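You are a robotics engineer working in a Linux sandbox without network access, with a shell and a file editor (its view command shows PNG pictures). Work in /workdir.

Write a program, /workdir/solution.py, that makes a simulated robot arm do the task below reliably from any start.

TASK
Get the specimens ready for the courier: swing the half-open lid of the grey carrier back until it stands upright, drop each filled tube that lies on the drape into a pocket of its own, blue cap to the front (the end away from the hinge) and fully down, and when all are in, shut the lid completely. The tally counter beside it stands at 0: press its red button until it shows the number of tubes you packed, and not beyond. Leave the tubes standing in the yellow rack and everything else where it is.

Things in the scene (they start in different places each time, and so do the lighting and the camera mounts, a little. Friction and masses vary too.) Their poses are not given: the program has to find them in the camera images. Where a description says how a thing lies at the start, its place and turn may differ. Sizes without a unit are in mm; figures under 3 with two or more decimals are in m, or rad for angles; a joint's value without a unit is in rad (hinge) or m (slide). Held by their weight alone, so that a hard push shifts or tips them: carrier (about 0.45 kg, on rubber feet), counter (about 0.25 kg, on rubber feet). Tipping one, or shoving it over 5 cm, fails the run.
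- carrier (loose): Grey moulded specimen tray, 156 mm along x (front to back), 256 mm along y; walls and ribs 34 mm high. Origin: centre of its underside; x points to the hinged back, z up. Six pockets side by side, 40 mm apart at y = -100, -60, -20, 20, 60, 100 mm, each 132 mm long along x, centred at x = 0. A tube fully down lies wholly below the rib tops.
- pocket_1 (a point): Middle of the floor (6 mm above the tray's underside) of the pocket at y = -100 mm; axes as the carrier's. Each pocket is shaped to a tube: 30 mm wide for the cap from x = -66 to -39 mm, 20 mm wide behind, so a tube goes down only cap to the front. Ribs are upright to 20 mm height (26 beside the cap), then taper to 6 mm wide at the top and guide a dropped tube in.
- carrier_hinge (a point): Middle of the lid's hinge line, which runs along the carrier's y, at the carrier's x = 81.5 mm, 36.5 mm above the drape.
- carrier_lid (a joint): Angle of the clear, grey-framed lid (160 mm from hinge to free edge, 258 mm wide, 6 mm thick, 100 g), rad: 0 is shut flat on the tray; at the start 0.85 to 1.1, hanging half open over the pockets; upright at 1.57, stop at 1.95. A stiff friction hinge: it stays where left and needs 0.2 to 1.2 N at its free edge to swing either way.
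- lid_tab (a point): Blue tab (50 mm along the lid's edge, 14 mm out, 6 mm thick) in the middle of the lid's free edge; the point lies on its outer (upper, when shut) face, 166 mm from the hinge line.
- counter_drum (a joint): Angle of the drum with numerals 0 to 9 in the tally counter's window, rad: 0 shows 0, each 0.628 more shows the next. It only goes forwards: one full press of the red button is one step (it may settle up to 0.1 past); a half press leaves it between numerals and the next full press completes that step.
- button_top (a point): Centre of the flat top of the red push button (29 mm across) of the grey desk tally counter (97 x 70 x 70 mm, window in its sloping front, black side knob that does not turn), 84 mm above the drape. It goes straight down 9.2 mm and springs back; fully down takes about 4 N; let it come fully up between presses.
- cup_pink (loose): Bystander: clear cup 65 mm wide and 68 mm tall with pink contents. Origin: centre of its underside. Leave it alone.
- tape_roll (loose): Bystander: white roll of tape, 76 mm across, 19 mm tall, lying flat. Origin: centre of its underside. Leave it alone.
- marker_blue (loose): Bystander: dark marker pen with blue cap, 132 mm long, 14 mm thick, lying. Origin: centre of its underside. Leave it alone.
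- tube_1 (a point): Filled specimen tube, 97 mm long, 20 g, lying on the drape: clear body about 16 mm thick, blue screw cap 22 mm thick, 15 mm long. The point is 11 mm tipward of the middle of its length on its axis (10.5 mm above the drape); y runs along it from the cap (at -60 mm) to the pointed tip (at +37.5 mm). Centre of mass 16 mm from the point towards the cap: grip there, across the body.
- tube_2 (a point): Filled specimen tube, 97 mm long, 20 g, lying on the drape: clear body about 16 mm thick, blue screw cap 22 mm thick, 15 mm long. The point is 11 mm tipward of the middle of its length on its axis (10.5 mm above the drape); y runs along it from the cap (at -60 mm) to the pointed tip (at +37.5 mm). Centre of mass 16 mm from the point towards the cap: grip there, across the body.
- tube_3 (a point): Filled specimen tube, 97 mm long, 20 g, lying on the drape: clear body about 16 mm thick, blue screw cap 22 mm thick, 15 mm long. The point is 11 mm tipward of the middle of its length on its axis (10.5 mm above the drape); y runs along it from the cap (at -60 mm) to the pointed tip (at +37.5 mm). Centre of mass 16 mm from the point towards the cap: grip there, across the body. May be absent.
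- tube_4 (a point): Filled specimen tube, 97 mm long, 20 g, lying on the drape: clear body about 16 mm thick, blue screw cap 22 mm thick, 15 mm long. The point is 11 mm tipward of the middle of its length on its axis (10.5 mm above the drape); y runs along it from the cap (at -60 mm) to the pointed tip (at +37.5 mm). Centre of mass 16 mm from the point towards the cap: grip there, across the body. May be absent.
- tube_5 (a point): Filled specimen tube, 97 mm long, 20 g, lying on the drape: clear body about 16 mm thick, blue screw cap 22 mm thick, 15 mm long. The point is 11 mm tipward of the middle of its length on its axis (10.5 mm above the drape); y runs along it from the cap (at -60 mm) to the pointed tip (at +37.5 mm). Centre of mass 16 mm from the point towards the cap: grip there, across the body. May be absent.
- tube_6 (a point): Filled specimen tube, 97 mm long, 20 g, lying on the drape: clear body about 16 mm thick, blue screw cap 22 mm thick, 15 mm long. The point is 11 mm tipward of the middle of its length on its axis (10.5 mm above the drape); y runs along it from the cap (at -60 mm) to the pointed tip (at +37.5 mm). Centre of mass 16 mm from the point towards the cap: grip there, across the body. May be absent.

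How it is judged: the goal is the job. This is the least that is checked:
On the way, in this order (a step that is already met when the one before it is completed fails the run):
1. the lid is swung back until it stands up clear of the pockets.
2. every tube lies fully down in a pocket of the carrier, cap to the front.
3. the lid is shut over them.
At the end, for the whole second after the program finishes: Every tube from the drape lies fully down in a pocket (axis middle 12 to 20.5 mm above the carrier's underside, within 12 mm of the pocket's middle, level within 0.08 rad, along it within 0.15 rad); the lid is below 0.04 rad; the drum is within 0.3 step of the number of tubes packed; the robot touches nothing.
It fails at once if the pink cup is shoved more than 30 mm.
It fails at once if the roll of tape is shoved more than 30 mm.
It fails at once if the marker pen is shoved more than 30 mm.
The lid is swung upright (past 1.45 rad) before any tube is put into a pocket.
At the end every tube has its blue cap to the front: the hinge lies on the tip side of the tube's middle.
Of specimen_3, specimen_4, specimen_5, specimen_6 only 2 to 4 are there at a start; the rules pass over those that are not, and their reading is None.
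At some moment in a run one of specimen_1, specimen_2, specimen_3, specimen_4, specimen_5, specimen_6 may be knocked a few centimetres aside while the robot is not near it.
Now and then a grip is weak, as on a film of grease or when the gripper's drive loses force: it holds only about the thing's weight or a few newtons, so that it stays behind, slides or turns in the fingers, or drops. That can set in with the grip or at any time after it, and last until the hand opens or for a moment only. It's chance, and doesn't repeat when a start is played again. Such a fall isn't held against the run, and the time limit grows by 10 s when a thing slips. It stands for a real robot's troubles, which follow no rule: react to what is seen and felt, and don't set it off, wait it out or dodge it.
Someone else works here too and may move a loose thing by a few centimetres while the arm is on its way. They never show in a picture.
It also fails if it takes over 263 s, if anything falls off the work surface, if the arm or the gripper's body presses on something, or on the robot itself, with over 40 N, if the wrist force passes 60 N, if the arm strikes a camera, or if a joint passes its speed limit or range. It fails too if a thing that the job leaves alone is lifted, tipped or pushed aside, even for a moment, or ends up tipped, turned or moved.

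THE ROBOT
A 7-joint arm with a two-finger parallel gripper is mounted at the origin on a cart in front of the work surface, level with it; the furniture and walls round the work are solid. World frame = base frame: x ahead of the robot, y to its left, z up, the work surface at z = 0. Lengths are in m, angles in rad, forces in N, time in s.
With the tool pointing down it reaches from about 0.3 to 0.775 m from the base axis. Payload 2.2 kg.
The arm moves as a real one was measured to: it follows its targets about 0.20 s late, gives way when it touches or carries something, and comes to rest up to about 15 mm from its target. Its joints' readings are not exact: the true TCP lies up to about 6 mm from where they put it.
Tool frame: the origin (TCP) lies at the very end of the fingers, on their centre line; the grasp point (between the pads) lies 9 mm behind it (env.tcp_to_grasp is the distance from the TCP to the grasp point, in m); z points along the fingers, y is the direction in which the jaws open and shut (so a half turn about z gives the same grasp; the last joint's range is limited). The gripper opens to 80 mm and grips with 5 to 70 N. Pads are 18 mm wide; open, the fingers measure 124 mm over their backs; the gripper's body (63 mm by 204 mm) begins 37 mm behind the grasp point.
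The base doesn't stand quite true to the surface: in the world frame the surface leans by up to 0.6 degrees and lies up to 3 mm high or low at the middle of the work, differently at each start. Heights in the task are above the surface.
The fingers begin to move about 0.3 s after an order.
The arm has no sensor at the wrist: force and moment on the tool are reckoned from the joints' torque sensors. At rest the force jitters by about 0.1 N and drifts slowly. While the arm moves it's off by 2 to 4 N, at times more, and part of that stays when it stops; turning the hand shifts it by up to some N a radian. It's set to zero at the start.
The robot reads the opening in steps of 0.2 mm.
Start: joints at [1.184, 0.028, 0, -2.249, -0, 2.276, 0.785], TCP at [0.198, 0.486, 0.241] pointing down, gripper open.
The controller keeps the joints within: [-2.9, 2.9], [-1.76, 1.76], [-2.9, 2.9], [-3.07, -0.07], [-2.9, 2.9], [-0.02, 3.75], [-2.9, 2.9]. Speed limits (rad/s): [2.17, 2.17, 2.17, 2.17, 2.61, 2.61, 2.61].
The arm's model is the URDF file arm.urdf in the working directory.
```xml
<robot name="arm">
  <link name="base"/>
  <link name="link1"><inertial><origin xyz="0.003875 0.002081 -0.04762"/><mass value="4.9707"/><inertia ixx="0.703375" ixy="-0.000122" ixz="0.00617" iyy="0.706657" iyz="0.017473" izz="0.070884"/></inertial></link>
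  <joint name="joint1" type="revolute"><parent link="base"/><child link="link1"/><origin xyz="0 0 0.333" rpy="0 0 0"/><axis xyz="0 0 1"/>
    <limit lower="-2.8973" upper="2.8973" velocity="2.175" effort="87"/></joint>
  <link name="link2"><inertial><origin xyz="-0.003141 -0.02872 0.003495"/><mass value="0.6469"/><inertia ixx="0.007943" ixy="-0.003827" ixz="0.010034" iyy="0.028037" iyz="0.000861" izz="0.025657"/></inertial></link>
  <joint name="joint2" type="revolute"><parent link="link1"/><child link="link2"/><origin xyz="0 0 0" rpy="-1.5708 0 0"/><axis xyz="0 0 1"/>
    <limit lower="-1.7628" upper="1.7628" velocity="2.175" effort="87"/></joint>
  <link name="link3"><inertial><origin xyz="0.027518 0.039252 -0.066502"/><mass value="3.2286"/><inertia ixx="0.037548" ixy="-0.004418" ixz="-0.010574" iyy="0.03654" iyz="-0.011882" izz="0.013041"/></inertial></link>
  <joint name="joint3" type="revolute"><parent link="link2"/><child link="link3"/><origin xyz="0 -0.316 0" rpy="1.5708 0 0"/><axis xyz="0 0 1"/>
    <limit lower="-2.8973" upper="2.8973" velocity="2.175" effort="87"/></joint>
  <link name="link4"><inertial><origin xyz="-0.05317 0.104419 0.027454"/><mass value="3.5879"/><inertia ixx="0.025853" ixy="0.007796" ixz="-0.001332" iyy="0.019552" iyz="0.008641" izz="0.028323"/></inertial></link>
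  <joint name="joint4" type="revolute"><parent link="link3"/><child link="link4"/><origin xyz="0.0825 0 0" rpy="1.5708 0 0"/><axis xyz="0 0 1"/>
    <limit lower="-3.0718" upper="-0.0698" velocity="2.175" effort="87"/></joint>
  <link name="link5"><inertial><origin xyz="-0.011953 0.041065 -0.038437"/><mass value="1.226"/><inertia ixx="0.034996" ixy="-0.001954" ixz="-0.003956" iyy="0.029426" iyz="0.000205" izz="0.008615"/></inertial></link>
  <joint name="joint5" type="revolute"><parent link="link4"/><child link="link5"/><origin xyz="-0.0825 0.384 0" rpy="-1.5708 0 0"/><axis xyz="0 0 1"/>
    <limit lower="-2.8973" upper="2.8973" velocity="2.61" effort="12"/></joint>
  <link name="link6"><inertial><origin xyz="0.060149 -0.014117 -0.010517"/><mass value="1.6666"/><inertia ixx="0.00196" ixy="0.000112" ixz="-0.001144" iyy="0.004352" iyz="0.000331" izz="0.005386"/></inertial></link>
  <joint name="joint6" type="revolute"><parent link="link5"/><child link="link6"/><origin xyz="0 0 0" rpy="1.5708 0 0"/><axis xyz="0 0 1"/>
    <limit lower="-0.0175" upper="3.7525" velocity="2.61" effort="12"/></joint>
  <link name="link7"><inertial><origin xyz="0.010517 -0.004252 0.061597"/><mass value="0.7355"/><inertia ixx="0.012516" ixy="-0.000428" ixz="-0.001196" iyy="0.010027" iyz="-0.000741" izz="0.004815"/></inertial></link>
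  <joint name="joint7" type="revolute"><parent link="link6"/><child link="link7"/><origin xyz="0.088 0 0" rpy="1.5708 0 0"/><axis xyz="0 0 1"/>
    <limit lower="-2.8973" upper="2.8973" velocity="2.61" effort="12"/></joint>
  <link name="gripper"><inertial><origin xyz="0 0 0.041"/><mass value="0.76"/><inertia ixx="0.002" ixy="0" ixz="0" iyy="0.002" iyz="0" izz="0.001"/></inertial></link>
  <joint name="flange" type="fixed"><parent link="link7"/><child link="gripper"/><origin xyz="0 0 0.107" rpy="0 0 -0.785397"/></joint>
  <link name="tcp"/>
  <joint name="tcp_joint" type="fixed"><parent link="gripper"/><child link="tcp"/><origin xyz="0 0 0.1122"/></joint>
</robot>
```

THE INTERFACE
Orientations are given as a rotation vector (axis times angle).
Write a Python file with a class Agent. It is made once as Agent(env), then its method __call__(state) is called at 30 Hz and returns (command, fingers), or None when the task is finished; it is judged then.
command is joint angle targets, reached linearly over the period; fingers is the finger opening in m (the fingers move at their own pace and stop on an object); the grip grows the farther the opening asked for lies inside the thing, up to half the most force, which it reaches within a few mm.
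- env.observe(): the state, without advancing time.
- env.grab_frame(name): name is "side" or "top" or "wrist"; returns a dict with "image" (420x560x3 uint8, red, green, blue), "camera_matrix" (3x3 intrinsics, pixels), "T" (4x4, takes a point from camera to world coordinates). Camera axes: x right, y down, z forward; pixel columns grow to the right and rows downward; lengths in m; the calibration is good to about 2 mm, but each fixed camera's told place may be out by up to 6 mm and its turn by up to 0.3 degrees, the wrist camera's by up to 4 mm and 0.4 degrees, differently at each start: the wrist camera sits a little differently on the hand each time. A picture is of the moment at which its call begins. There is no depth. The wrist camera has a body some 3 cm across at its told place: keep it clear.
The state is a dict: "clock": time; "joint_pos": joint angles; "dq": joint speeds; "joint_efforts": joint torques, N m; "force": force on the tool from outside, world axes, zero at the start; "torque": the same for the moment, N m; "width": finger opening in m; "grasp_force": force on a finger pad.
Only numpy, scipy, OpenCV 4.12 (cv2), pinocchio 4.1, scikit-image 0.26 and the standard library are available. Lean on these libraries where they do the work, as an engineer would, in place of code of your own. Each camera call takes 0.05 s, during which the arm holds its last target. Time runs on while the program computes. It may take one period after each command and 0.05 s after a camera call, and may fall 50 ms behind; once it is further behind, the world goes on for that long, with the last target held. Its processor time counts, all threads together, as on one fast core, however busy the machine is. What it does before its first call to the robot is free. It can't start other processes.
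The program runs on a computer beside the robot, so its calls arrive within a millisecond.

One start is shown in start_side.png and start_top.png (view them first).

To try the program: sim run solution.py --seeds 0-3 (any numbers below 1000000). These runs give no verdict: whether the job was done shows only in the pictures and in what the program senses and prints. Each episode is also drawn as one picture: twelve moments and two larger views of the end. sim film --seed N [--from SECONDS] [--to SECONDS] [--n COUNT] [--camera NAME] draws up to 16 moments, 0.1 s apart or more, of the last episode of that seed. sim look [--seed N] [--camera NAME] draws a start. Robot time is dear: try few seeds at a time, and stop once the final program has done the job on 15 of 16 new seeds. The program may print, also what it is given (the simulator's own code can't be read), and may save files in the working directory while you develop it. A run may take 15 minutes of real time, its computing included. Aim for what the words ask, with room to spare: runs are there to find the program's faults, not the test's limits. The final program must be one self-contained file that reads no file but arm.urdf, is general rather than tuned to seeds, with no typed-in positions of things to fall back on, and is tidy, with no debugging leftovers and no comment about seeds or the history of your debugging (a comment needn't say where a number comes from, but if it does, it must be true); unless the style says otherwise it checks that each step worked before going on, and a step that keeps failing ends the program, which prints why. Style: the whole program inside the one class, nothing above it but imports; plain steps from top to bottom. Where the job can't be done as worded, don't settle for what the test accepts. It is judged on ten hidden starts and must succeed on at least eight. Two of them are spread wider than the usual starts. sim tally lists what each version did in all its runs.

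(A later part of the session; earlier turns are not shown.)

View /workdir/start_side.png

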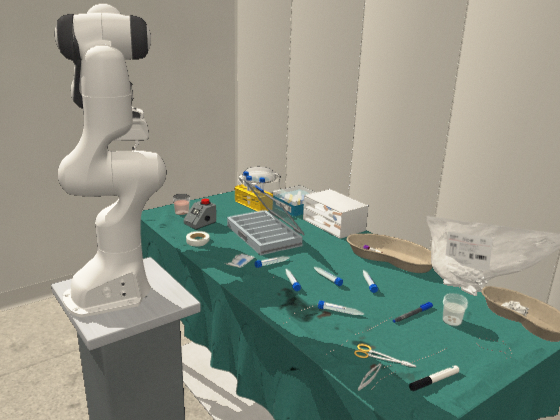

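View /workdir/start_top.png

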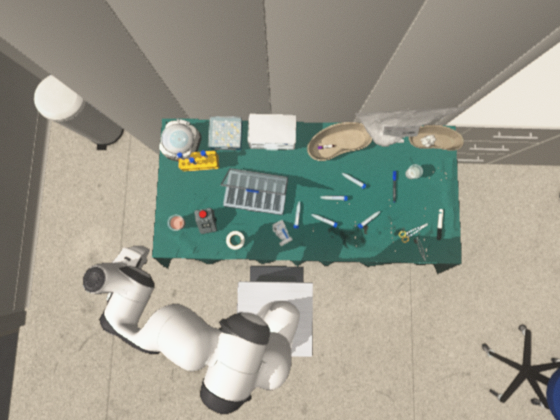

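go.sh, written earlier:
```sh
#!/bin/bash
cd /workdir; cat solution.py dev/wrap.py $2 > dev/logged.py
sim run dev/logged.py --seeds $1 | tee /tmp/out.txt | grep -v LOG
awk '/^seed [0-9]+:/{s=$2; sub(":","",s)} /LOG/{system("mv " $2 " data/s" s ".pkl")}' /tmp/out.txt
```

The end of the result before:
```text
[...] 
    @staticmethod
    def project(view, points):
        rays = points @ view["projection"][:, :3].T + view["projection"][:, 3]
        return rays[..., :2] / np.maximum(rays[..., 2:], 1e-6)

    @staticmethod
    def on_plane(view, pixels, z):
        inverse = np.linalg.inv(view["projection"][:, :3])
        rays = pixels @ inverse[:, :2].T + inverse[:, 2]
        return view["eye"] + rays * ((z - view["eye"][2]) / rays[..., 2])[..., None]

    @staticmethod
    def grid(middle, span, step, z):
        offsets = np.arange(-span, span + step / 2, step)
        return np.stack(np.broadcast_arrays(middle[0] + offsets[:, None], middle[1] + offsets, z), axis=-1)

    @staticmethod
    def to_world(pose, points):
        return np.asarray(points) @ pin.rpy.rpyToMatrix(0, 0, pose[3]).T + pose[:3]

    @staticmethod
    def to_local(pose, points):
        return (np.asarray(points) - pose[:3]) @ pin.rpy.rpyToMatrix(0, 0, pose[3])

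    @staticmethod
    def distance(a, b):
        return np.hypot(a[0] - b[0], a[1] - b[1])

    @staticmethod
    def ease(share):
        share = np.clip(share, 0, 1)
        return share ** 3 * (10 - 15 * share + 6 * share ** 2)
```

```bash
cd /workdir; python3 - <<'E'
exec(open('dev/ed.py').read())
rep('''        self.steps = self.job()
''','''        self.carrier = self.lid = None  # the carrier's pose and its lid's angle
        self.scenery = self.clutter = None  # tall and low obstacles
        self.first_tubes = self.filled = self.strays = None  # tubes at the start, in pockets, astray on the tray
        self.steps = self.job()
''')
rep('''            self.expect_pairs, self.misses = True, []
''','''            self.expect_pairs, self.misses = True, []  # the next try looks harder
''')
save()
E
python3 -m py_compile solution.py; md5sum solution.py; time sim run solution.py --seeds 1000-1003
```

```text
92e46115589475a105e69f6a1561f37a  solution.py
seed 1000: ran (166.03 s, 2.38 s of it while the program computed)
  peaks (forces smoothed over 0.04 s; joint_speed as a share of its limit): {'wrist_N': 13.28, 'joint_speed': 0.7}; upsets: ['specimen_1 was moved 30 mm at 15.6 s', 'specimen_1 knocked at 60.3 s']
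  printed:
    Done: 6 tubes packed, lid shut, button pressed 6 times.
seed 1001: ran (103.94 s, 0.44 s of it while the program computed)
  peaks (forces smoothed over 0.04 s; joint_speed as a share of its limit): {'wrist_N': 10.16, 'joint_speed': 0.7}; upsets: ['specimen_1 was moved 31 mm at 17.3 s', 'specimen_2 knocked at 54.0 s']
  printed:
    77 s, pack next tube: 3 of 4 tubes are packed and no other shows.
    82 s, pack next tube: 3 of 4 tubes are packed and no other shows.
    87 s, pack next tube: 3 of 4 tubes are packed and no other shows.
    92 s, pack next tube: 3 of 4 tubes are packed and no other shows.
    97 s, pack next tube: 3 of 4 tubes are packed and no other shows.
    103 s, pack next tube: 3 of 4 tubes are packed and no other shows.
    Giving up: 'pack next tube' failed 6 times, lastly because 3 of 4 tubes are packed and no other shows.
seed 1002: ran (149.75 s, 0.87 s of it while the program computed)
  peaks (forces smoothed over 0.04 s; joint_speed as a share of its limit): {'wrist_N': 12.55, 'joint_speed': 0.7}; upsets: ['specimen_1 knocked at 47.3 s']
  printed:
    97 s, the tube stayed behind.
    Done: 6 tubes packed, lid shut, button pressed 6 times.
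seed 1003: ran (155.36 s, 0.81 s of it while the program computed)
  peaks (forces smoothed over 0.04 s; joint_speed as a share of its limit): {'wrist_N': 12.15, 'joint_speed': 0.7}; upsets: ['specimen_3 knocked at 9.8 s', 'specimen_1 was moved 34 mm at 52.7 s']
  printed:
    Done: 6 tubes packed, lid shut, button pressed 6 times.
seed 1000 drawn, picture: /workdir/pics/film_21_1000.png
seed 1001 drawn, picture: /workdir/pics/film_21_1001.png
seed 1002 drawn, picture: /workdir/pics/film_21_1002.png
seed 1003 drawn, picture: /workdir/pics/film_21_1003.png
4 run

real	5m49.688s
user	0m0.048s
sys	0m0.004s
```

View /workdir/pics/film_21_1001.png

```bash
cd /workdir; p=$(sim film --seed 1001 --from 53 --to 74.7 --n 2 --camera top | awk '{print $NF}' | tail -1); cp $p /tmp/m.png; p=$(sim look --seed 1001 --camera top | awk '{print $2}'); cp $p data/looks/top_1001.png; python3 -c "import cv2;print(cv2.imread('/tmp/m.png').shape)"
```

View /tmp/m.png

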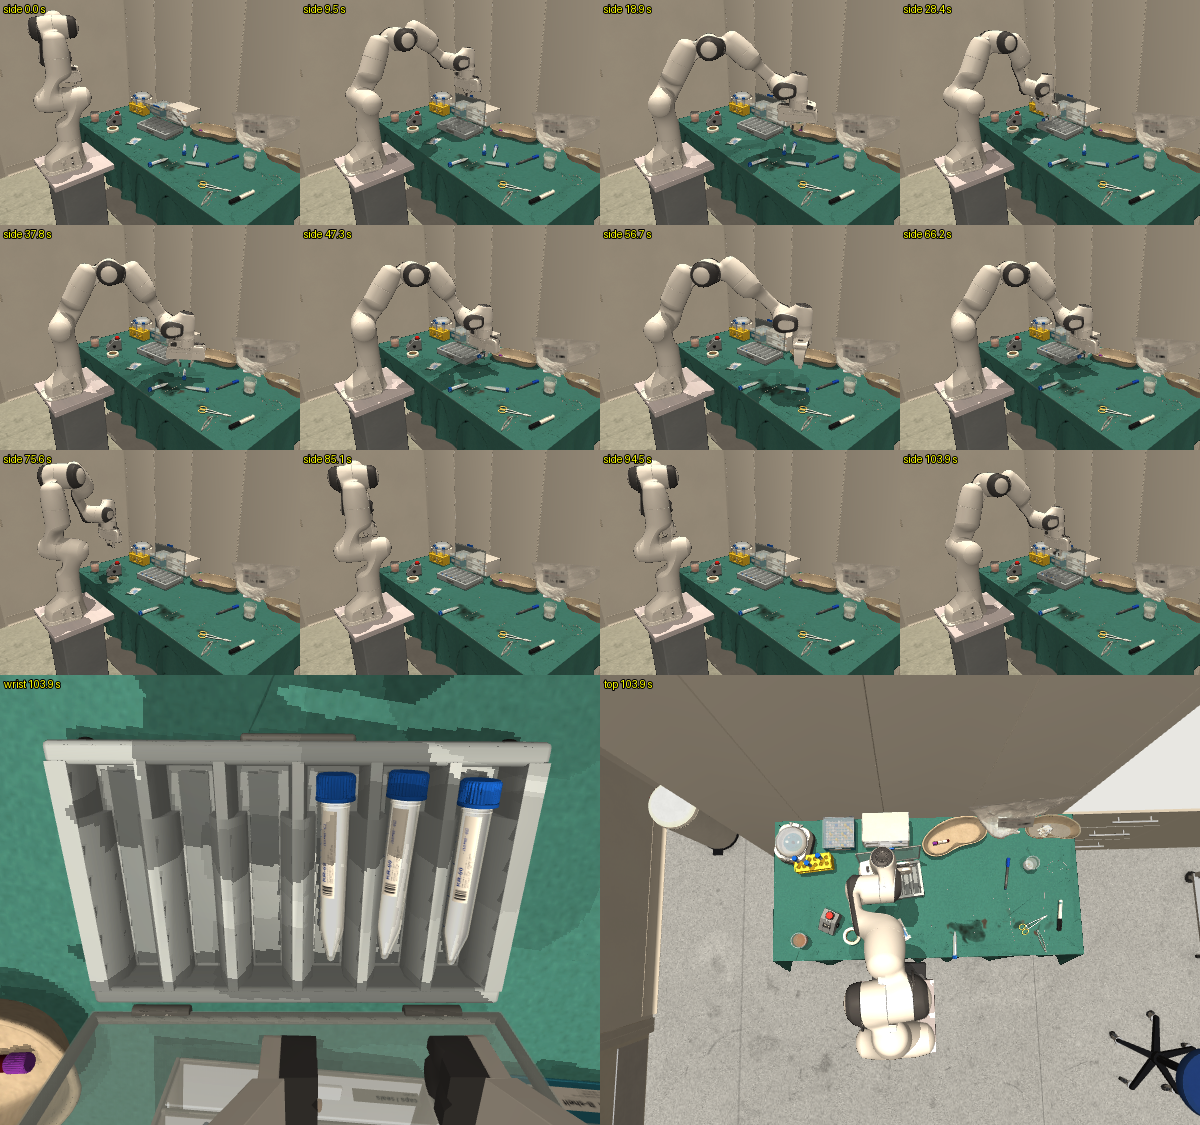

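```text
(450, 1200, 3)
```

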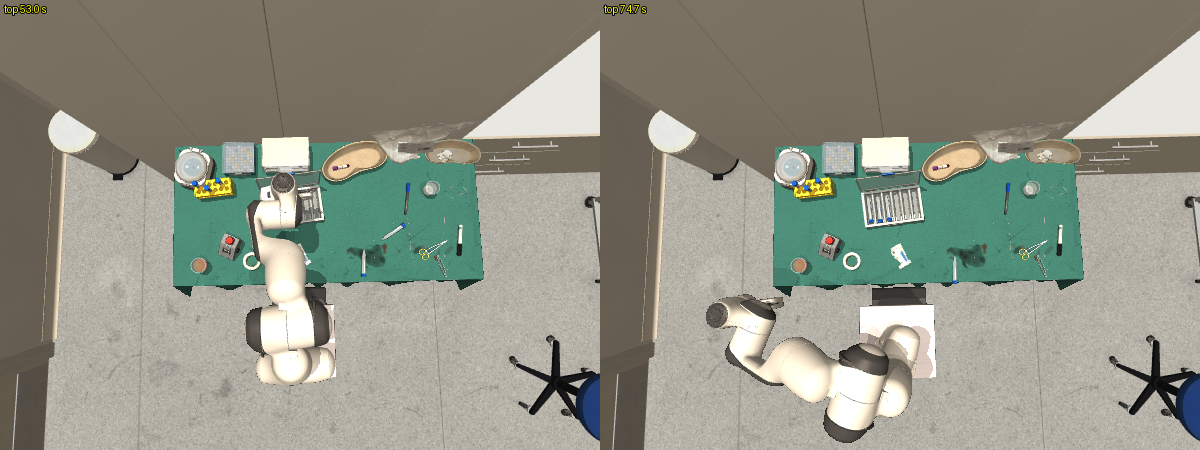

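```bash
cd /workdir; python3 - <<'E'
exec(open('dev/ed.py').read())
s=s.replace('self.expect_pairs','self.look_harder')
rep('  # set when tubes go missing, as two that touch look like one wide bar','  # set while tubes seen at the start are missing')
rep('  # the next try looks harder','')
rep('''            if self.look_harder:
''','''            if self.look_harder:  # two tubes that touch look like one wide bar
''')
method('choose_tube','''
    def choose_tube(self):
        """The loose tube that is easiest to grip, or None.

        If none shows, the arm goes aside in case it hides one. Missing tubes are also looked for with the wrist
        camera, round the places where tubes lay at the start.
        """
        viewpoints = [("top", self.pose), ("top", np.r_[self.home[:3], self.pose[3]])]
        if self.look_harder:
            places = [tube[:3] * np.clip(1, *np.array([0.4, 0.7]) / np.hypot(*tube[:2])) for tube in self.first_tubes]
            viewpoints += [("wrist", self.at_height([x, y, 0, np.arctan2(y, x) + np.pi], 0.25)) for x, y, _ in places]
        for camera, viewpoint in viewpoints:
            yield from self.travel(viewpoint)
            view = self.look(camera)
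            if camera == "top":
                self.clutter = self.find_clutter(view, [0, 0], self.REACH + 0.05)
            tubes = [tube for tube in self.find_loose_tubes(view) if not self.disproved(tube)]
            if tubes:
                costs = [self.plan_grip(tube, self.clutter)[0] + self.distance(tube, self.carrier) for tube in tubes]
                return tubes[np.argmin(costs)]
        return None
''')
rep('''        if self.look_harder:
            places = [tube[:3] * np.clip(1, *np.array([0.4, 0.7]) / np.hypot(*tube[:2])) for tube in self.first_tubes]
            viewpoints += [("wrist", self.at_height([x, y, 0, np.arctan2(y, x) + np.pi], 0.25)) for x, y, _ in places]
''','''        for x, y, _, _ in self.first_tubes if self.look_harder else []:
            radius, bearing = np.clip(np.hypot(x, y), 0.4, 0.7), np.arctan2(y, x)
            place = [radius * np.cos(bearing), radius * np.sin(bearing), 0, bearing + 2.0]
            viewpoints.append(("wrist", self.at_height(place, 0.25)))
''')
rep('''            around = np.nan_to_num(self.sample(view, "drape", self.grid(tube, 0.04, 0.005, z)), nan=0.5)
''','''            middle = self.to_world(tube, [-self.CAP_TO_GRIP, 0, 0])
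            around = np.nan_to_num(self.sample(view, "drape", self.grid(middle, 0.04, 0.005, z)), nan=0.5)
''')
rep('around.mean() > 0.3','around.mean() > 0.25')
rep('''                yield points, points.mean(axis=0), *sorted(cv2.minAreaRect(np.float32(points[:, :2]))[1])
''','''                pixel_size = self.distance(points[0], self.on_plane(view, pixels[0] + [1, 0], z))
                width, length = np.sort(cv2.minAreaRect(np.float32(points[:, :2]))[1]) + pixel_size
                yield points, points.mean(axis=0), width, length
''')
rep('width > 0.006 and 0.011 < length < 0.036','width > 0.007 and 0.012 < length < 0.037')
rep('width > 0.006 and 0.036 <= length < 0.065','width > 0.007 and 0.037 <= length < 0.065')
rep('0.018 < width and length < 0.042','0.019 < width and length < 0.045')
save()
E
for s in $(seq 40 99); do p=$(sim look --seed $s --camera top | awk '{print $2}'); mv $p data/looks/top_$s.png; done
cat > /tmp/h.py <<'E'
import sys; sys.path.insert(0,'dev')
from off import *
p0=pickle.load(open('data/p0.pkl','rb')); env.f=dict(p0); it=[]
for s in range(100):
    im=cv2.imread(f'data/looks/top_{s}.png')[...,::-1].copy(); env.f['top']=dict(p0['top'],image=im); a.look_harder=False
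    try: a.survey()
    except RuntimeError as e: print(s,e); continue
    v=a.look('top'); n=len(a.first_tubes); b=a.find_button(v,.08)
    hi=len(a.find_tubes(v,.011,.45)); lo=len(a.find_tubes(v,.011,.2)); a.look_harder=True; h=a.find_loose_tubes(v)
    if not(4<=n<=6) or b is None or hi!=n or lo!=n or len(h)!=n: print(s,n,hi,lo,len(h),b,[t[:2] for t in h if a.nearest(a.first_tubes,t,.01) is None])
    im=cv2.resize(im,None,fx=2,fy=2); P=lambda p:(a.project(v,np.array(p))*2+.5).astype(np.int32)
    cv2.polylines(im,[P(a.to_world(a.carrier,[[-.078,-.128,.034],[-.078,.128,.034],[.078,.128,.034],[.078,-.128,.034]]))],True,(255,0,0),2)
    for t in a.first_tubes: cv2.polylines(im,[P(a.to_world(t,[[0,0,0],[-.09,0,0]]))],False,(255,0,0),4)
    if b is not None: cv2.circle(im,P(b).tolist(),12,(255,255,0),2)
    if s>=40: it.append((f'{s} n={n}',im[220:550,290:930]))
sheet(it,'/tmp/m.png',6,.52)
E
python3 /tmp/h.py; dev/go.sh 1001
```

View /tmp/m.png

```text
2 6 6 7 6 [0.4776 0.3875 0.08  ] []
20 4 4 5 4 [0.3806 0.4069 0.08  ] []
23 5 6 7 5 [0.4893 0.4816 0.08  ] []
50 5 5 6 5 [0.5212 0.451  0.08  ] []
52 4 4 6 4 [0.4963 0.3424 0.08  ] []
65 4 4 4 5 [0.5182 0.3457 0.08  ] [array([ 0.6272, -0.4994])]
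70 5 5 7 6 [0.5643 0.4682 0.08  ] [array([0.3757, 0.0076])]
94 5 5 5 6 [0.4958 0.4555 0.08  ] [array([ 0.3859, -0.032 ])]
97 6 6 6 7 [0.525  0.4745 0.08  ] [array([0.3603, 0.0015])]
seed 1001: ran (116.89 s, 0.62 s of it while the program computed)
  peaks (forces smoothed over 0.04 s; joint_speed as a share of its limit): {'wrist_N': 12.95, 'joint_speed': 0.7}; upsets: ['specimen_1 was moved 31 mm at 17.4 s', 'specimen_2 knocked at 54.0 s']
  printed:
    Done: 4 tubes packed, lid shut, button pressed 4 times.
seed 1001 drawn, picture: /workdir/pics/film_22_1001.png
1 run
```

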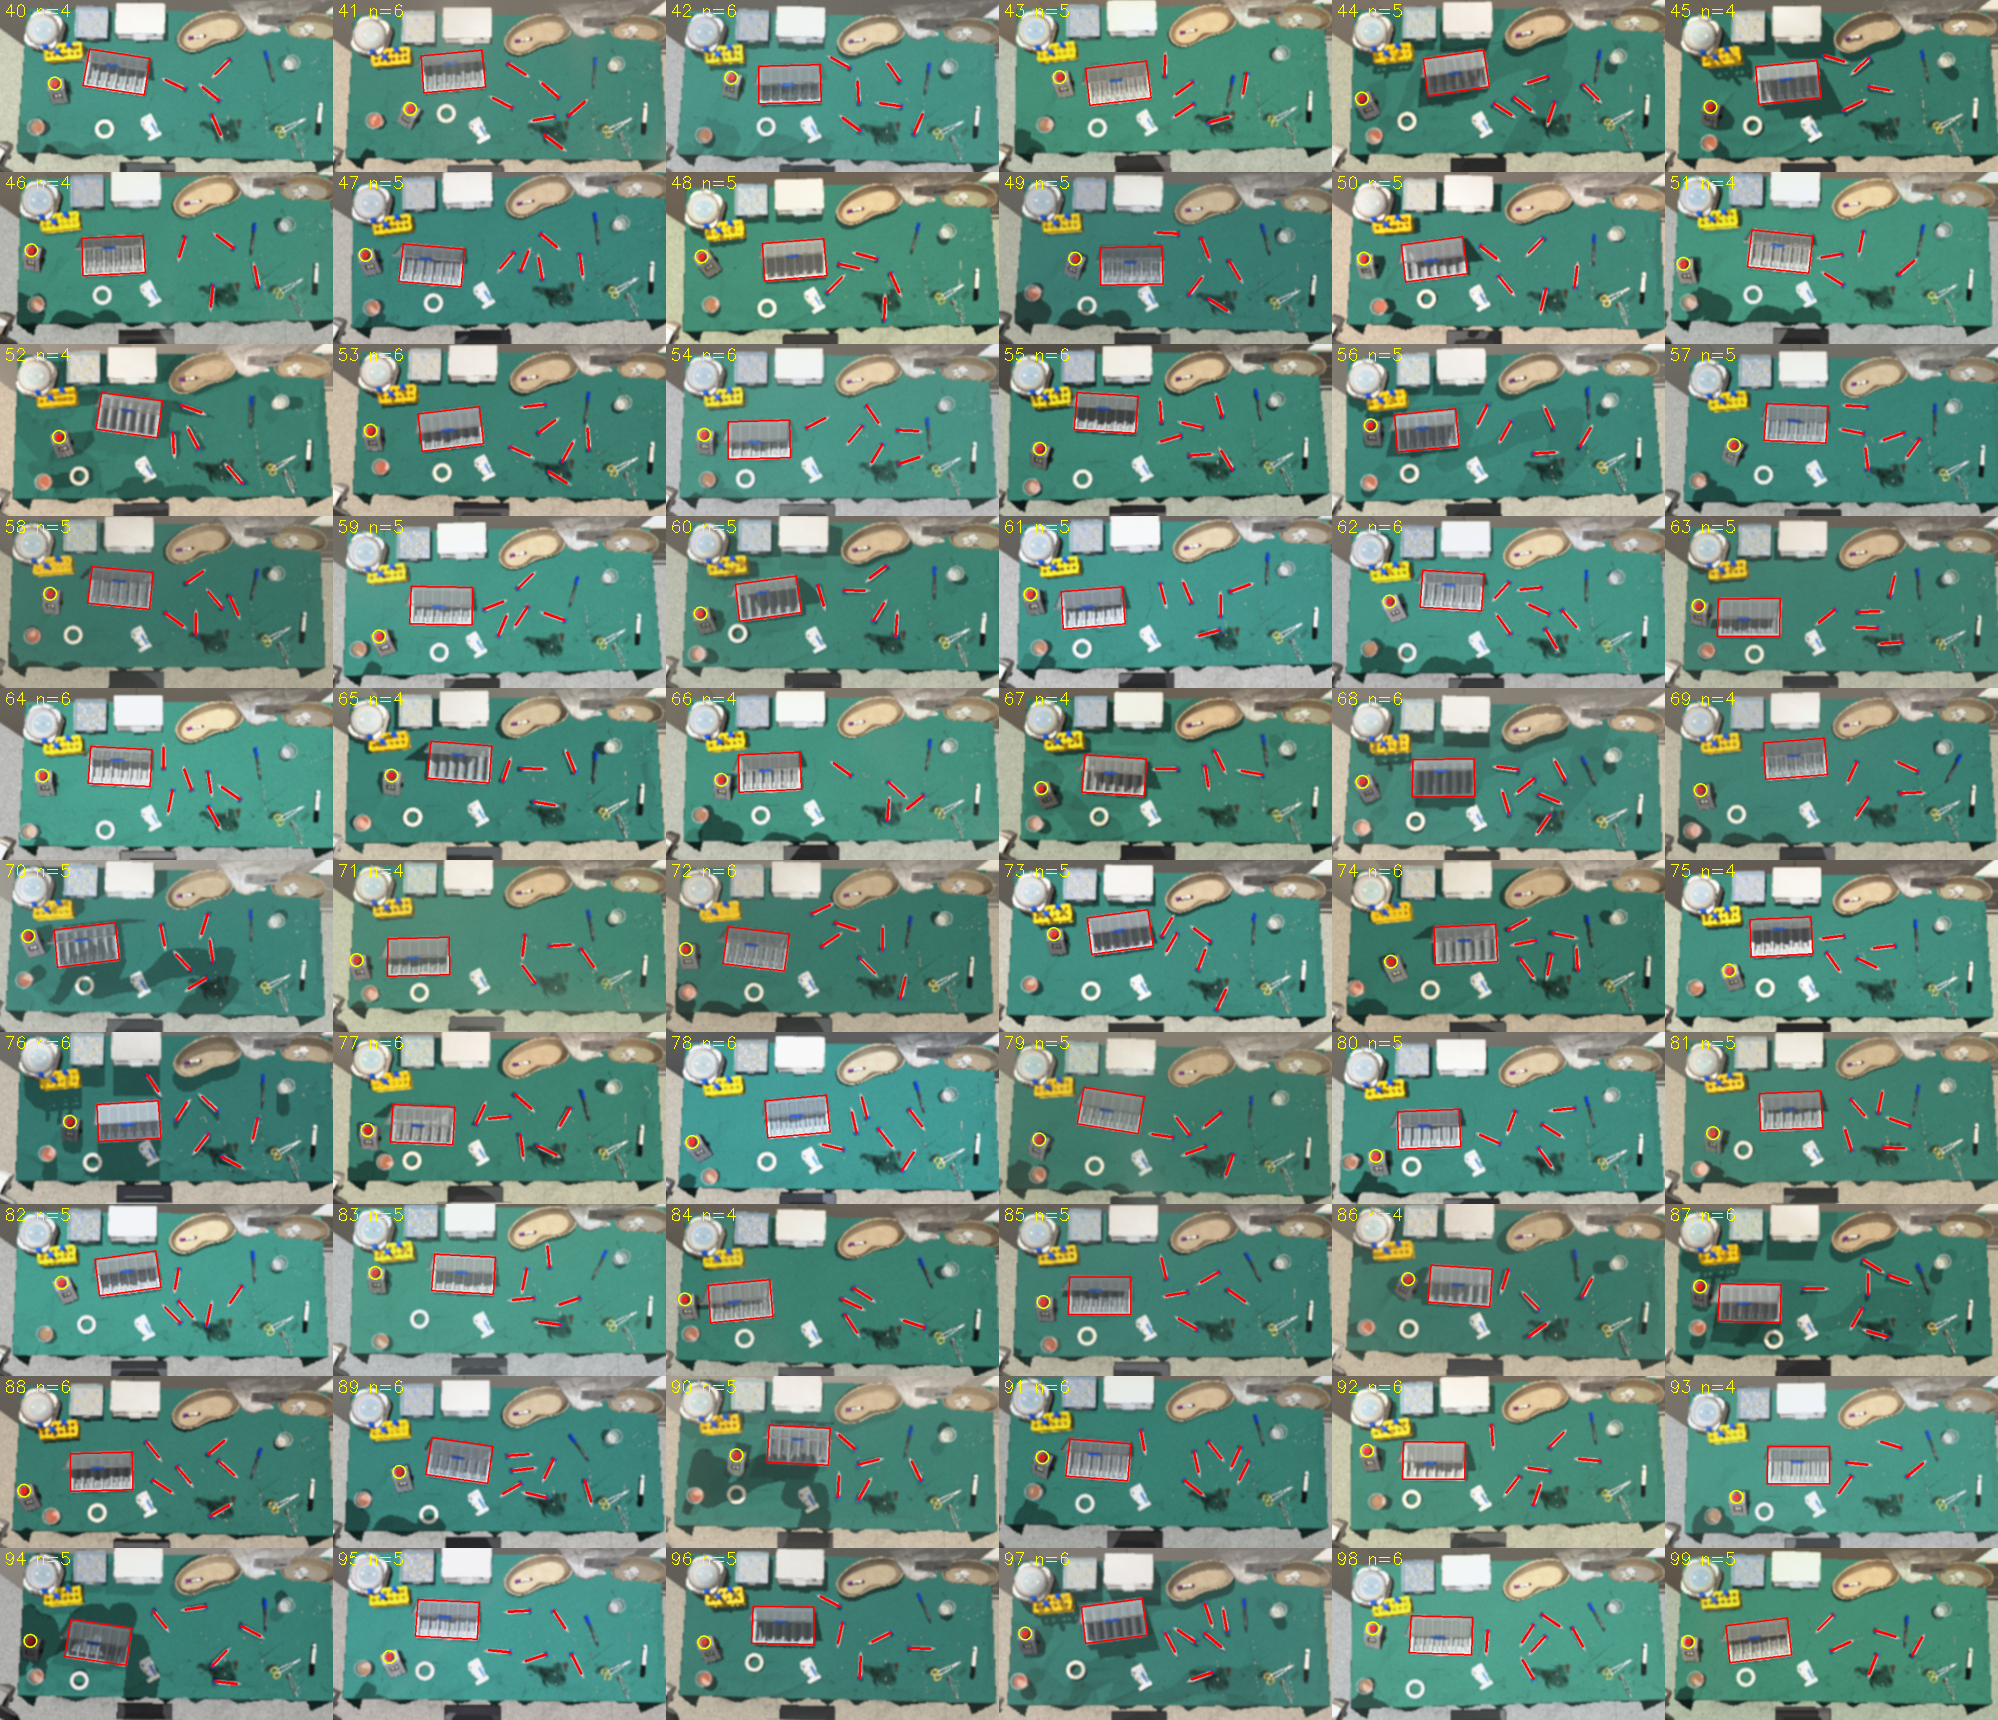

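```bash
cd /workdir && awk 'length>120' solution.py | wc -l; python3 -m py_compile solution.py; md5sum solution.py; time sim run solution.py --seeds 2000-2003 2>&1 | tail -80
```

```bash
cd /workdir && sed -n 1,520p solution.py
```

```text
0
250e5753c931d53981475cde3836bc49  solution.py
seed 2000: ran (8.07 s, 0.24 s of it while the program computed)
  peaks (forces smoothed over 0.04 s; joint_speed as a share of its limit): {'wrist_N': 1.13, 'joint_speed': 0.7}
  printed:
    7 s, align cameras: the place is out of the arm's reach.
    7 s, align cameras: the place is out of the arm's reach.
    7 s, align cameras: the place is out of the arm's reach.
    Giving up: 'align cameras' failed 3 times, lastly because the place is out of the arm's reach.
seed 2001: ran (174.97 s, 1.12 s of it while the program computed)
  peaks (forces smoothed over 0.04 s; joint_speed as a share of its limit): {'wrist_N': 12.85, 'joint_speed': 0.7}
  printed:
    110 s, pack next tube: the tube is not held fit for a pocket.
    Done: 6 tubes packed, lid shut, button pressed 6 times.
seed 2002: ran (140.16 s, 1.01 s of it while the program computed)
  peaks (forces smoothed over 0.04 s; joint_speed as a share of its limit): {'wrist_N': 12.9, 'joint_speed': 0.7}
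  printed:
    85 s, pack next tube: the tube is not held fit for a pocket.
    Done: 5 tubes packed, lid shut, button pressed 5 times.
seed 2003: ran (146.37 s, 2.67 s of it while the program computed)
  peaks (forces smoothed over 0.04 s; joint_speed as a share of its limit): {'wrist_N': 12.52, 'joint_speed': 0.7}
  printed:
    Done: 4 tubes packed, lid shut, button pressed 4 times.
seed 2000 drawn, picture: /workdir/pics/film_26_2000.png
seed 2001 drawn, picture: /workdir/pics/film_26_2001.png
seed 2002 drawn, picture: /workdir/pics/film_26_2002.png
seed 2003 drawn, picture: /workdir/pics/film_26_2003.png
4 run

real	4m48.016s
user	0m0.030s
sys	0m0.010s
```

```text
import itertools

import cv2
import numpy as np
import pinocchio as pin
from scipy import ndimage
from scipy.interpolate import CubicSpline
from scipy.optimize import least_squares
from scipy.spatial import cKDTree
from skimage.morphology import remove_small_objects


class Agent:
    """Opens the carrier, packs the tubes, shuts the lid and counts the tubes on the tally counter.

    The steps are generators that yield once per control period; one that fails raises RuntimeError.
    Units are m, rad, N and s. A pose is (x, y, z, yaw). The hand always points down and its yaw is
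    the direction from the fingers to the wrist camera. A tube's pose is the middle of its cap and
    the direction from tip to cap. Obstacles are columns (x, y, height) standing on the drape.
    """

    # Carrier, in its own frame.
    HALF_DEPTH, HALF_WIDTH, WALL_TOP = 0.078, 0.128, 0.034
    POCKETS_Y = np.array([-0.10, -0.06, -0.02, 0.02, 0.06, 0.10])
    SEAT_X, SEAT_Z = -0.051, 0.017  # middle of a cap that lies fully down
    HINGE_X, HINGE_Z = 0.0815, 0.0365
    LID_LENGTH, TAB_END = 0.160, 0.174
    HALF_OPEN, UPRIGHT = 1.0, 1.62

    # Tubes and counter.
    TUBE_LENGTH, CAP_RADIUS, CAP_LENGTH, CAP_TO_GRIP = 0.097, 0.011, 0.015, 0.0365
    BUTTON_TOP, BUTTON_STROKE = 0.084, 0.0092
    DROP_HEIGHT = 0.044  # of the fingertips; keeps the gripper's body above a counter beside the carrier

    # The arm follows its targets like a damped spring, in tool and joint space, with dry friction.
    PERIOD = 1 / 30
    TOOL_STIFFNESS = np.array([400, 400, 400, 15, 15, 15])
    TOOL_DAMPING = np.array([37, 37, 37, 2, 2, 2])
    JOINT_STIFFNESS = np.diag([35, 25, 50, 21, 35, 25, 10])
    JOINT_DAMPING = np.diag([5, 7, 5, 5, 3, 2.4, 1.3])
    FRICTION = np.array([0.7, 1.25, 0.85, 0.9, 0.6, 0.5, 0.42])
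    UNBALANCED_WEIGHT = 1.7
    YAW_RANGE = (-1.95, 3.55)  # of the hand, from the direction in which the arm reaches
    REACH = 0.775

    def __init__(self, env):
        cv2.setNumThreads(1)
        self.env = env
        self.model = pin.buildModelFromUrdf("arm.urdf")
        self.data = self.model.createData()
        self.tcp = self.model.getFrameId("tcp")
        self.flange = self.model.getFrameId("gripper")
        self.state = env.observe()
        self.target = np.array(self.state["joint_pos"])
        self.past_targets = [self.target] * 4
        self.trim = np.zeros(7)
        self.opening = 0.0
        self.press_force = 0.0
        self.pose = self.hand_pose()
        self.home = self.pose.copy()
        self.level = 0.0  # the arm's reading of z when the fingertips touch the drape
        self.camera_shift = np.zeros(3)  # correction of the top camera's told place
        self.side_errors = [0.0]  # how far to the side the wrist camera saw tubes held in the middle
        self.look_harder = False  # set while tubes seen at the start are missing
        self.misses = []  # places where the top camera saw a tube and the wrist camera none
        self.carrier = self.lid = None  # the carrier's pose and its lid's angle
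        self.scenery = self.clutter = None  # tall and low obstacles
        self.first_tubes = self.filled = self.strays = None  # tubes at the start, in pockets, astray on the tray
        self.steps = self.job()

    def __call__(self, state):
        self.state = state
        try:
            next(self.steps)
        except StopIteration:
            return None
        except RuntimeError as why:
            print(f"Giving up: {why}.")
            return None
        return self.servo(), self.opening

    # ------------------------------------------------------------------ the job

    def job(self):
        self.survey()
        yield from self.persist(self.align_cameras)
        yield from self.persist(self.clear_behind_lid)
        yield from self.persist(self.open_lid)
        yield from self.persist(self.feel_level)
        while (yield from self.persist(self.pack_next_tube, tries=6)):
            pass
        count = int(self.filled.sum())
        yield from self.persist(self.shut_lid)
        for _ in range(count):
            yield from self.persist(self.press_button)
        yield from self.rise(0.18)
        print(f"Done: {count} tubes packed, lid shut, button pressed {count} times.")

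    def persist(self, step, tries=3):
        """Runs a step until it works; after a failure the hand backs off and puts down what it holds."""
        name = step.__name__.replace("_", " ")
        for failures in range(tries):
            try:
                if failures:
                    self.press_force = 0.0
                    yield from self.rise(0.10)
                    if self.holding():
                        yield from self.set_down()
                return (yield from step())
            except RuntimeError as why:
                reason = str(why)
            self.report(f"{name}: {reason}")
        raise RuntimeError(f"'{name}' failed {tries} times, lastly because {reason}")

    def report(self, event):
        print(f"{self.state['clock']:.0f} s, {event}.")

    def survey(self):
        """Finds the carrier, the tubes and all that stands tall while the arm is out of the way."""
        top = self.look("top")
        self.carrier = self.fit_carrier(top, self.search_carrier(top, np.zeros(4), self.REACH, 0.8), [0, 1, 3])
        self.lid = self.measure_lid(top) or self.HALF_OPEN
        self.first_tubes = self.find_loose_tubes(top)
        self.scenery = self.carve_scenery(top, self.look("side"))
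        self.clutter = self.find_clutter(top, [0, 0], self.REACH + 0.05)

    def align_cameras(self):
        """Corrects the top camera's place by where the wrist camera sees the carrier."""
        from_above = self.carrier.copy()
        yield from self.inspect_lid()
        shift = (self.carrier - from_above)[:3] * [1, 1, 0]
        if np.linalg.norm(shift) < 0.027:  # more than this is a moved carrier, not the camera's error
            self.camera_shift += shift
            self.scenery += shift
            self.clutter += shift

    def clear_behind_lid(self):
        """Moves the tubes that the upright lid would shut in out into the open."""
        yield from self.inspect_lid()
        for tube in self.find_loose_tubes(self.look("top")):
            if self.shut_in(tube, self.lid):
                yield from self.pick(tube)
                yield from self.set_down()

    def open_lid(self):
        """Pushes the tab back along its arc with the side of the shut fingers."""
        self.opening = 0.0
        yield from self.inspect_lid()

        def pushing(angle):  # the fingers rise a little faster than the tab, so that friction helps
            x, _, z = self.lid_point(angle, self.TAB_END)
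            return self.over_carrier(x - 0.012, 0, z - 0.016 - 0.013 * (self.UPRIGHT - angle))

        if self.lid < self.UPRIGHT - 0.08:
            start = pushing(self.lid - 0.18)
            yield from self.move(self.at_height(start, 0.25), start, settle=0.1)
            yield from self.follow([pushing(a) for a in self.ramp(self.lid - 0.18, self.UPRIGHT, 2.6)])
            self.lid = self.UPRIGHT
            yield from self.move(self.over_carrier(0.05, 0, 0.21), settle=0)
            yield from self.inspect_lid()
        if self.lid < self.UPRIGHT - 0.10:
            raise RuntimeError(f"the lid stands at only {self.lid:.2f} rad")

    def feel_level(self):
        """Touches the middle rib to learn how the arm's readings relate to heights above the drape."""
        yield from self.move(self.over_carrier(-0.02, 0, 0.22), self.over_carrier(-0.02, 0, 0.055))
        height = yield from self.touch_down(0.04)
        if abs(height - self.WALL_TOP) > 0.012:
            raise RuntimeError("the carrier's rib is not where it was seen")
        self.level += height - self.WALL_TOP
        yield from self.rise(0.07)

    def pack_next_tube(self):
        """Packs one more tube, or frees one that is shut in. Returns False once all lie in their pockets."""
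        if self.lid < self.UPRIGHT - 0.10:
            yield from self.open_lid()
        yield from self.inspect_pockets()
        before = self.filled.sum()
        if self.strays:
            yield from self.rescue(self.strays[0])
        else:
            tube = yield from self.choose_tube()
            if tube is None:
                yield from self.confirm_all_packed()
                return False
            if self.shut_in(tube, self.HALF_OPEN):
                yield from self.lower_lid(self.HALF_OPEN)
                yield from self.rise(0.24)
                yield from self.pick(tube)
                yield from self.set_down()
                return True
            yield from self.pick(tube)
            yield from self.drop_in_pocket()
        yield from self.inspect_pockets()
        if self.filled.sum() <= before:
            raise RuntimeError("the tube does not lie fully down in a pocket")
        self.look_harder = False
        return True

    def choose_tube(self):
        """The loose tube that is easiest to grip, or None.

        If none shows, the arm goes aside in case it hides one. Missing tubes are also looked for with the wrist
        camera, round the places where tubes lay at the start.
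        """
        viewpoints = [("top", self.pose), ("top", np.r_[self.home[:3], self.pose[3]])]
        for x, y, _, _ in self.first_tubes if self.look_harder else []:
            radius, bearing = np.clip(np.hypot(x, y), 0.4, 0.7), np.arctan2(y, x)
            place = [radius * np.cos(bearing), radius * np.sin(bearing), 0, bearing + 2.0]
            viewpoints.append(("wrist", self.at_height(place, 0.25)))
        for camera, viewpoint in viewpoints:
            yield from self.travel(viewpoint)
            view = self.look(camera)
            if camera == "top":
                self.clutter = self.find_clutter(view, [0, 0], self.REACH + 0.05)
            tubes = [tube for tube in self.find_loose_tubes(view) if not self.disproved(tube)]
            if tubes:
                costs = [self.plan_grip(tube, self.clutter)[0] + self.distance(tube, self.carrier) for tube in tubes]
                return tubes[np.argmin(costs)]
        return None

    def confirm_all_packed(self):
        yield from self.inspect_pockets()
        expected = sum(not self.disproved(tube) for tube in self.first_tubes)
        if self.strays or self.filled.sum() < max(expected, 1):
            self.look_harder, self.misses = True, []
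            raise RuntimeError(f"{self.filled.sum()} of {expected} tubes are packed and no other shows")

    def pick(self, tube):
        """Grips a tube and lifts it, looking again if it needs a nudge, is moved or stays behind."""
        rest = self.support_height(tube)
        on_drape, clutter = rest < 0.01, self.clutter
        for _ in range(5):
            tube, clutter, grip, squeeze = yield from self.sight(tube, clutter)
            nudge = self.plan_nudge(tube, clutter) if squeeze > 0.007 else None
            if nudge:
                self.report("nudging a hemmed-in tube clear")
                yield from self.push(*nudge)
                continue
            if squeeze > 0.013:
                raise RuntimeError("a tube lies where the hand has no room")
            yield from self.travel(self.at_height(grip, rest + 0.045))
            if on_drape and self.nearest(self.find_caps(self.look("wrist"), tube[2]), tube, 0.009) is None:
                self.report("the tube moved as the hand came down")
                continue
            yield from self.move(self.at_height(grip, rest + 0.027), settle=0)
            height = yield from self.touch_down(0.045)
            if height > rest + 0.011:
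                raise RuntimeError("a finger landed on something beside the tube")
            yield from self.move(self.at_height(grip, (height if on_drape else max(height, rest)) + 0.0015), settle=0)
            yield from self.set_fingers(0.0)
            yield from self.rise(0.065)
            if self.holding():
                return
            self.report("the tube stayed behind")
        raise RuntimeError("the tube could not be lifted")

    def sight(self, tube, clutter):
        """Hovers over a tube, turned to grip it. Returns the tube, clutter, grip and squeeze as seen from there."""
        rest = self.support_height(tube)
        already_there = self.distance(self.pose, tube) < 0.08
        _, grip, self.opening, _ = self.plan_grip(tube, clutter, turn_cost=2 * already_there)
        for _ in range(3):
            hover = self.at_height(grip, rest + 0.125)
            while self.overlap(hover, self.opening, self.obstacles()) > 0.003:
                hover[2] += 0.02
            yield from self.travel(hover)
            view = self.look("wrist")
            if rest < 0.01:
                seen = self.nearest(self.find_loose_tubes(view), tube, 0.08)
            else:
                seen = self.nearest(self.sort_carried_tubes(view)[1], tube, 0.06)
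            if seen is None:
                self.misses.append(tube)
                raise RuntimeError("the tube is not where it was seen")
            tube, clutter = seen, self.find_clutter(view, seen, 0.17)
            _, grip, self.opening, squeeze = self.plan_grip(tube, clutter, turn_cost=2)
            if self.distance(grip, hover) < 0.025 and abs(grip[3] - hover[3]) < 0.5:
                break
        return tube, clutter, grip, squeeze

    def drop_in_pocket(self):
        """Lines the tube up beside the carrier, carries it low over the empty pockets and lets it go."""
        cap = self.measure_held_cap(self.look("wrist"))
        self.side_errors.append(cap[1])
        empty = self.POCKETS_Y[~self.filled]
        if not len(empty):
            raise RuntimeError("no pocket is free")

        def lined_up(y, height):
            return self.over_carrier(self.SEAT_X + cap[0], y + cap[1], height)

        y = self.to_local(self.carrier, self.pose[:3])[1]
        if self.on_carrier(self.pose[:3], 0.0):
            pocket = empty[np.argmin(np.abs(empty - y))]
        else:
            pocket = empty[0] if y > 0 else empty[-1]
            yield from self.travel(lined_up(np.copysign(0.20, y), 0.06))
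            view = self.look("wrist")
            cap = self.measure_held_cap(view)
            if (yield from self.track_carrier(view)):
                yield from self.move(lined_up(pocket, 0.05))
        for attempt in range(5):
            if self.pose[2] > self.level + 0.055:
                yield from self.travel(lined_up(pocket, 0.05))
            view = self.look("wrist")
            cap = self.measure_held_cap(view)
            if attempt < 2 and not (yield from self.track_carrier(view)):
                continue
            if np.all(np.abs(view["hand"] - lined_up(pocket, self.DROP_HEIGHT)) < [0.002, 0.0025, 0.003, 0.05]):
                yield from self.set_fingers(0.032)
                yield from self.rise(0.07)
                return
            yield from self.move(lined_up(pocket, self.DROP_HEIGHT))
        raise RuntimeError("the tube could not be lined up with its pocket")

    def set_down(self):
        """Lays the held tube on the nearest free patch of drape, where it can be gripped afresh."""
        spots = self.grid(self.pose, 0.3, 0.02, 0).reshape(-1, 3)[:, :2]
        spots = spots[np.abs(np.linalg.norm(spots, axis=1) - 0.51) < 0.13]
        room = np.minimum(cKDTree(self.clutter[:, :2]).query(spots)[0],
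                          cKDTree(self.obstacles()[:, :2]).query(spots)[0] - 0.04)
        x, y = spots[np.argmax(np.minimum(room, 0.08) - 0.05 * np.linalg.norm(spots - self.pose[:2], axis=1))]
        spot = np.array([x, y, 0, np.arctan2(y, x) + 2.9])
        yield from self.travel(self.at_height(spot, 0.08))
        yield from self.move(self.at_height(spot, 0.045))
        yield from self.creep(0.04, pad_force=np.inf)
        yield from self.set_fingers(0.04)
        self.clutter = np.vstack([self.clutter, self.to_world(spot, [[end, 0, 0.02] for end in (-0.05, 0, 0.05)])])
        yield from self.rise(0.10)

    def rescue(self, tube):
        """Slides a tube that rides too far forward or back into its pocket; packs any other one afresh."""
        pocket = self.pocket_under(tube, 0.014)
        if pocket is None or self.filled[pocket]:
            yield from self.pick(tube)
            yield from self.drop_in_pocket()
            return
        x, y = self.to_local(self.carrier, tube[:3])[0], self.POCKETS_Y[pocket]
        side = np.sign(x - self.SEAT_X)
        start, end = self.over_carrier(x + side * 0.030, y, 0), self.over_carrier(self.SEAT_X + side * 0.014, y, 0)
        yield from self.push(start, end, self.WALL_TOP + (0.003 if side < 0 else -0.008), self.WALL_TOP + 0.012)

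    def push(self, start, end, lowest, highest):
        """Lowers the shut fingers at start until they touch or reach the lowest height, and slides them to end."""
        yield from self.set_fingers(0.0)
        yield from self.travel(self.at_height(start, highest + 0.02))
        height = yield from self.creep(highest + 0.02 - lowest)
        height = lowest if height is None else height + 0.0005
        if height > highest:
            raise RuntimeError("the fingers found no room to push the tube")
        yield from self.move(self.at_height(end, height), speed=0.025)
        yield from self.rise(0.07)

    def lower_lid(self, angle):
        """Sweeps the lid forwards to an angle with the tips of the shut fingers."""
        self.opening = 0.0
        yield from self.inspect_lid()
        y = min((0.0, -0.05, 0.05, -0.10, 0.10),
                key=lambda y: max(np.linalg.norm(self.over_carrier(0.13, y, 0)[:2]), self.REACH - 0.02))

        def pushing(angle):
            x, _, z = self.lid_point(angle + 0.02, self.LID_LENGTH - 0.012)
            return self.over_carrier(x + 0.009, y, z)

        behind = pushing(self.lid + 0.16)
        yield from self.move(self.at_height(behind, 0.25), behind, settle=0.1)
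        yield from self.follow([pushing(a) for a in self.ramp(self.lid + 0.16, angle, 1 + 2 * abs(self.lid - angle))])
        yield from self.wait(0.2)
        self.lid = angle

    def shut_lid(self):
        """Lowers the lid and presses it home; it is shut if it stops at the height of the tray plus its own."""
        yield from self.lower_lid(0.10)
        height = yield from self.touch_down(0.04, pad_force=2.5)
        yield from self.rise(0.13)
        gap = height - self.WALL_TOP - 0.006
        if abs(gap) > 0.004:
            raise RuntimeError(f"the lid stopped {1000 * gap:.0f} mm from shut")
        lid = self.measure_lid(self.look("wrist"))
        if lid is None or lid > 0.3:
            raise RuntimeError("the lid did not stay down")
        self.lid = 0.0

    def press_button(self):
        """One press, counted only if the button is felt to go its whole stroke; the fingers then lift clear."""
        above = yield from self.hover_over_button()
        yield from self.move(self.at_height(above, self.BUTTON_TOP + 0.012), settle=0.1)
        top = yield from self.touch_down(0.025, speed=0.02)
        for share in self.ramp(0, 1, 0.7):
            self.press_force = 7.0 * share
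            yield from self.follow([self.at_height(above, top - share * self.BUTTON_STROKE)])
        yield from self.wait(0.35)
        stroke = top - (self.hand_pose()[2] - self.level)
        self.press_force = 0.0
        yield from self.rise(0.125)
        if abs(stroke - self.BUTTON_STROKE) > 0.002:
            raise RuntimeError(f"the button went down {1000 * stroke:.1f} mm")

    def hover_over_button(self):
        """Centres the fingers above the button, turned clear of what stands near. Returns that pose."""
        z = self.carrier[2] + self.BUTTON_TOP - 0.004
        for camera, viewpoint in (("wrist", self.pose), ("top", self.pose), ("top", self.home)):
            yield from self.travel(np.r_[viewpoint[:3], self.pose[3]])
            button = self.find_button(self.look(camera), z)
            if button is not None:
                break
        for _ in range(4):
            if button is None:
                raise RuntimeError("the red button is not to be seen")
            columns = self.obstacles()
            columns = columns[np.linalg.norm(columns[:, :2] - button[:2], axis=1) > 0.08]
            poses = [np.r_[button, np.arctan2(button[1], button[0]) + turn] for turn in (2.6, 3.0, 2.2, 3.4, 1.8, 1.4)]
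            above = self.at_height(min(poses, key=lambda pose: self.overlap(pose - [0, 0, 0.01, 0], 0, columns)), 0.125)
            yield from self.travel(above, columns)
            button = self.find_button(self.look("wrist"), z)
            if button is not None and self.distance(button, above) < 0.003:
                return above
        raise RuntimeError("the fingers could not be lined up with the button")

    # ------------------------------------------------------------------ checks

    def inspect_carrier(self, x, y, height):
        """Finds the carrier afresh from above, in case it was moved. Returns the view."""
        lost = False
        for _ in range(4):
            viewpoint = self.over_carrier(-0.06, 0.02, 0.34) if lost else self.over_carrier(x, y, height)
            if not np.allclose(self.pose, viewpoint, atol=0.008):
                yield from self.travel(viewpoint)
            view, before = self.look("wrist"), self.carrier
            try:
                self.carrier = self.fit_carrier(view, self.search_carrier(view, before, 0.24, 0.5), [0, 1, 2, 3])
            except RuntimeError:
                lost = True
                continue
            if not lost and self.distance(before, self.carrier) < (0.013 if height < 0.2 else 0.03):
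                return view
            lost = False
        raise RuntimeError("the carrier is not to be seen")

    def track_carrier(self, view):
        """Refines the carrier's place from close by, or from above if it seems moved. True if the hand stayed."""
        try:
            pose = self.fit_carrier(view, self.carrier, [0, 1])
            if self.distance(pose, self.carrier) < 0.009:
                self.carrier = pose
                return True
        except RuntimeError as why:
            self.report(why)
        yield from self.inspect_carrier(0.0, 0.02, 0.17)
        return False

    def inspect_lid(self):
        """Measures the lid's angle, looking first where its tab is expected and then along its arc."""
        for angle in (self.lid, 1.0, 1.5, 1.9):
            x = max(self.lid_point(angle, self.TAB_END)[0] - 0.07, -0.04)
            lid = self.measure_lid((yield from self.inspect_carrier(x, 0.04, 0.30)))
            if lid is not None:
                self.lid = lid
                return
        raise RuntimeError("the lid's blue tab is not to be seen")

    def inspect_pockets(self):
        self.filled, strays = self.sort_carried_tubes((yield from self.inspect_carrier(0.0, 0.02, 0.16)))
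        self.strays = [tube for tube in strays if not self.disproved(tube)]

    def sort_carried_tubes(self, view):
        """Which pockets hold a tube fully down, cap to the front, and the tubes that lie astray on the tray."""
        filled, strays = np.zeros(len(self.POCKETS_Y), bool), []
        on_ribs = self.carrier[2] + self.WALL_TOP + self.CAP_RADIUS
        for tube in self.find_tubes(view, self.carrier[2] + self.SEAT_Z, contrast=-np.inf):
            # A cap that is not fully down is nearer and tilted, so it looks much bigger.
            area = np.sum(self.sample(view, "blue", self.grid(tube, 0.017, 0.0005, tube[2])) > 0.14) * 0.0005 ** 2
            raised = area > 1.33 * 2 * self.CAP_RADIUS * self.CAP_LENGTH
            pocket = self.pocket_under(tube, 0.007)
            stray = np.r_[self.on_plane(view, self.project(view, tube[:3]), on_ribs - 0.008)[:2], on_ribs, tube[3]]
            body = self.to_world(stray, [-self.CAP_TO_GRIP, 0, 0])
            if pocket is not None and not raised and -0.063 < self.to_local(self.carrier, tube[:3])[0] < -0.044:
                filled[pocket] = True
            elif self.on_carrier(tube[:3], 0.0) or raised and self.on_carrier(body, 0.0):
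                strays.append(stray)
        return filled, strays

    def pocket_under(self, tube, tolerance):
        """The pocket along which a tube lies with its cap to the front, or None."""
        offsets = np.abs(self.POCKETS_Y - self.to_local(self.carrier, tube[:3])[1])
        along = np.cos(tube[3] - self.carrier[3]) < -np.cos(0.17)
        return offsets.argmin() if along and offsets.min() < tolerance else None

    def shut_in(self, tube, lid_angle):
        """Whether the hand lacks room at a tube while the lid is upright, and has more at the given angle."""
        squeeze = self.plan_grip(tube, self.clutter[:0], self.UPRIGHT)[3]
        return squeeze > 0.004 and self.plan_grip(tube, self.clutter[:0], lid_angle)[3] < squeeze - 0.002

    def holding(self):
        return self.opening == 0 and 0.010 < self.state["width"] < 0.028

    def disproved(self, tube):
        return sum(self.distance(tube, miss) < 0.02 for miss in self.misses) >= 2

    # ------------------------------------------------------------------ seeing

    def look(self, camera):
        """A picture as maps of how drape-like, blue, red, pale and warm each pixel is, with its projection."""
        hand = self.hand_pose(self.env.observe())
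        frame = self.env.grab_frame(camera)
        red, green, blue = cv2.split(cv2.GaussianBlur(frame["image"].astype(np.float32), (3, 3), 0.5) + 2)
        place = np.array(frame["T"])
        if camera == "top":
            place[:3, 3] += self.camera_shift
        view = {"hand": hand, "eye": place[:3, 3],
                "projection": frame["camera_matrix"] @ np.linalg.inv(place)[:3],
                "blue": (blue - np.maximum(red, green)) / (blue + green),
                "red": (red - np.maximum(green, blue)) / (red + green),
                "pale": np.log(red), "warm": np.log(red / blue)}
        view["drape"] = np.clip(((green - red) / (green + red) - 0.08) / 0.14, 0, 1) * (view["blue"] < 0.1)
        if camera == "wrist":  # the rows from the fingertips down say nothing about the drape
            view["drape"][int(self.project(view, self.to_world(hand, [0.016, 0, 0]))[1]):] = np.nan
        return view
```

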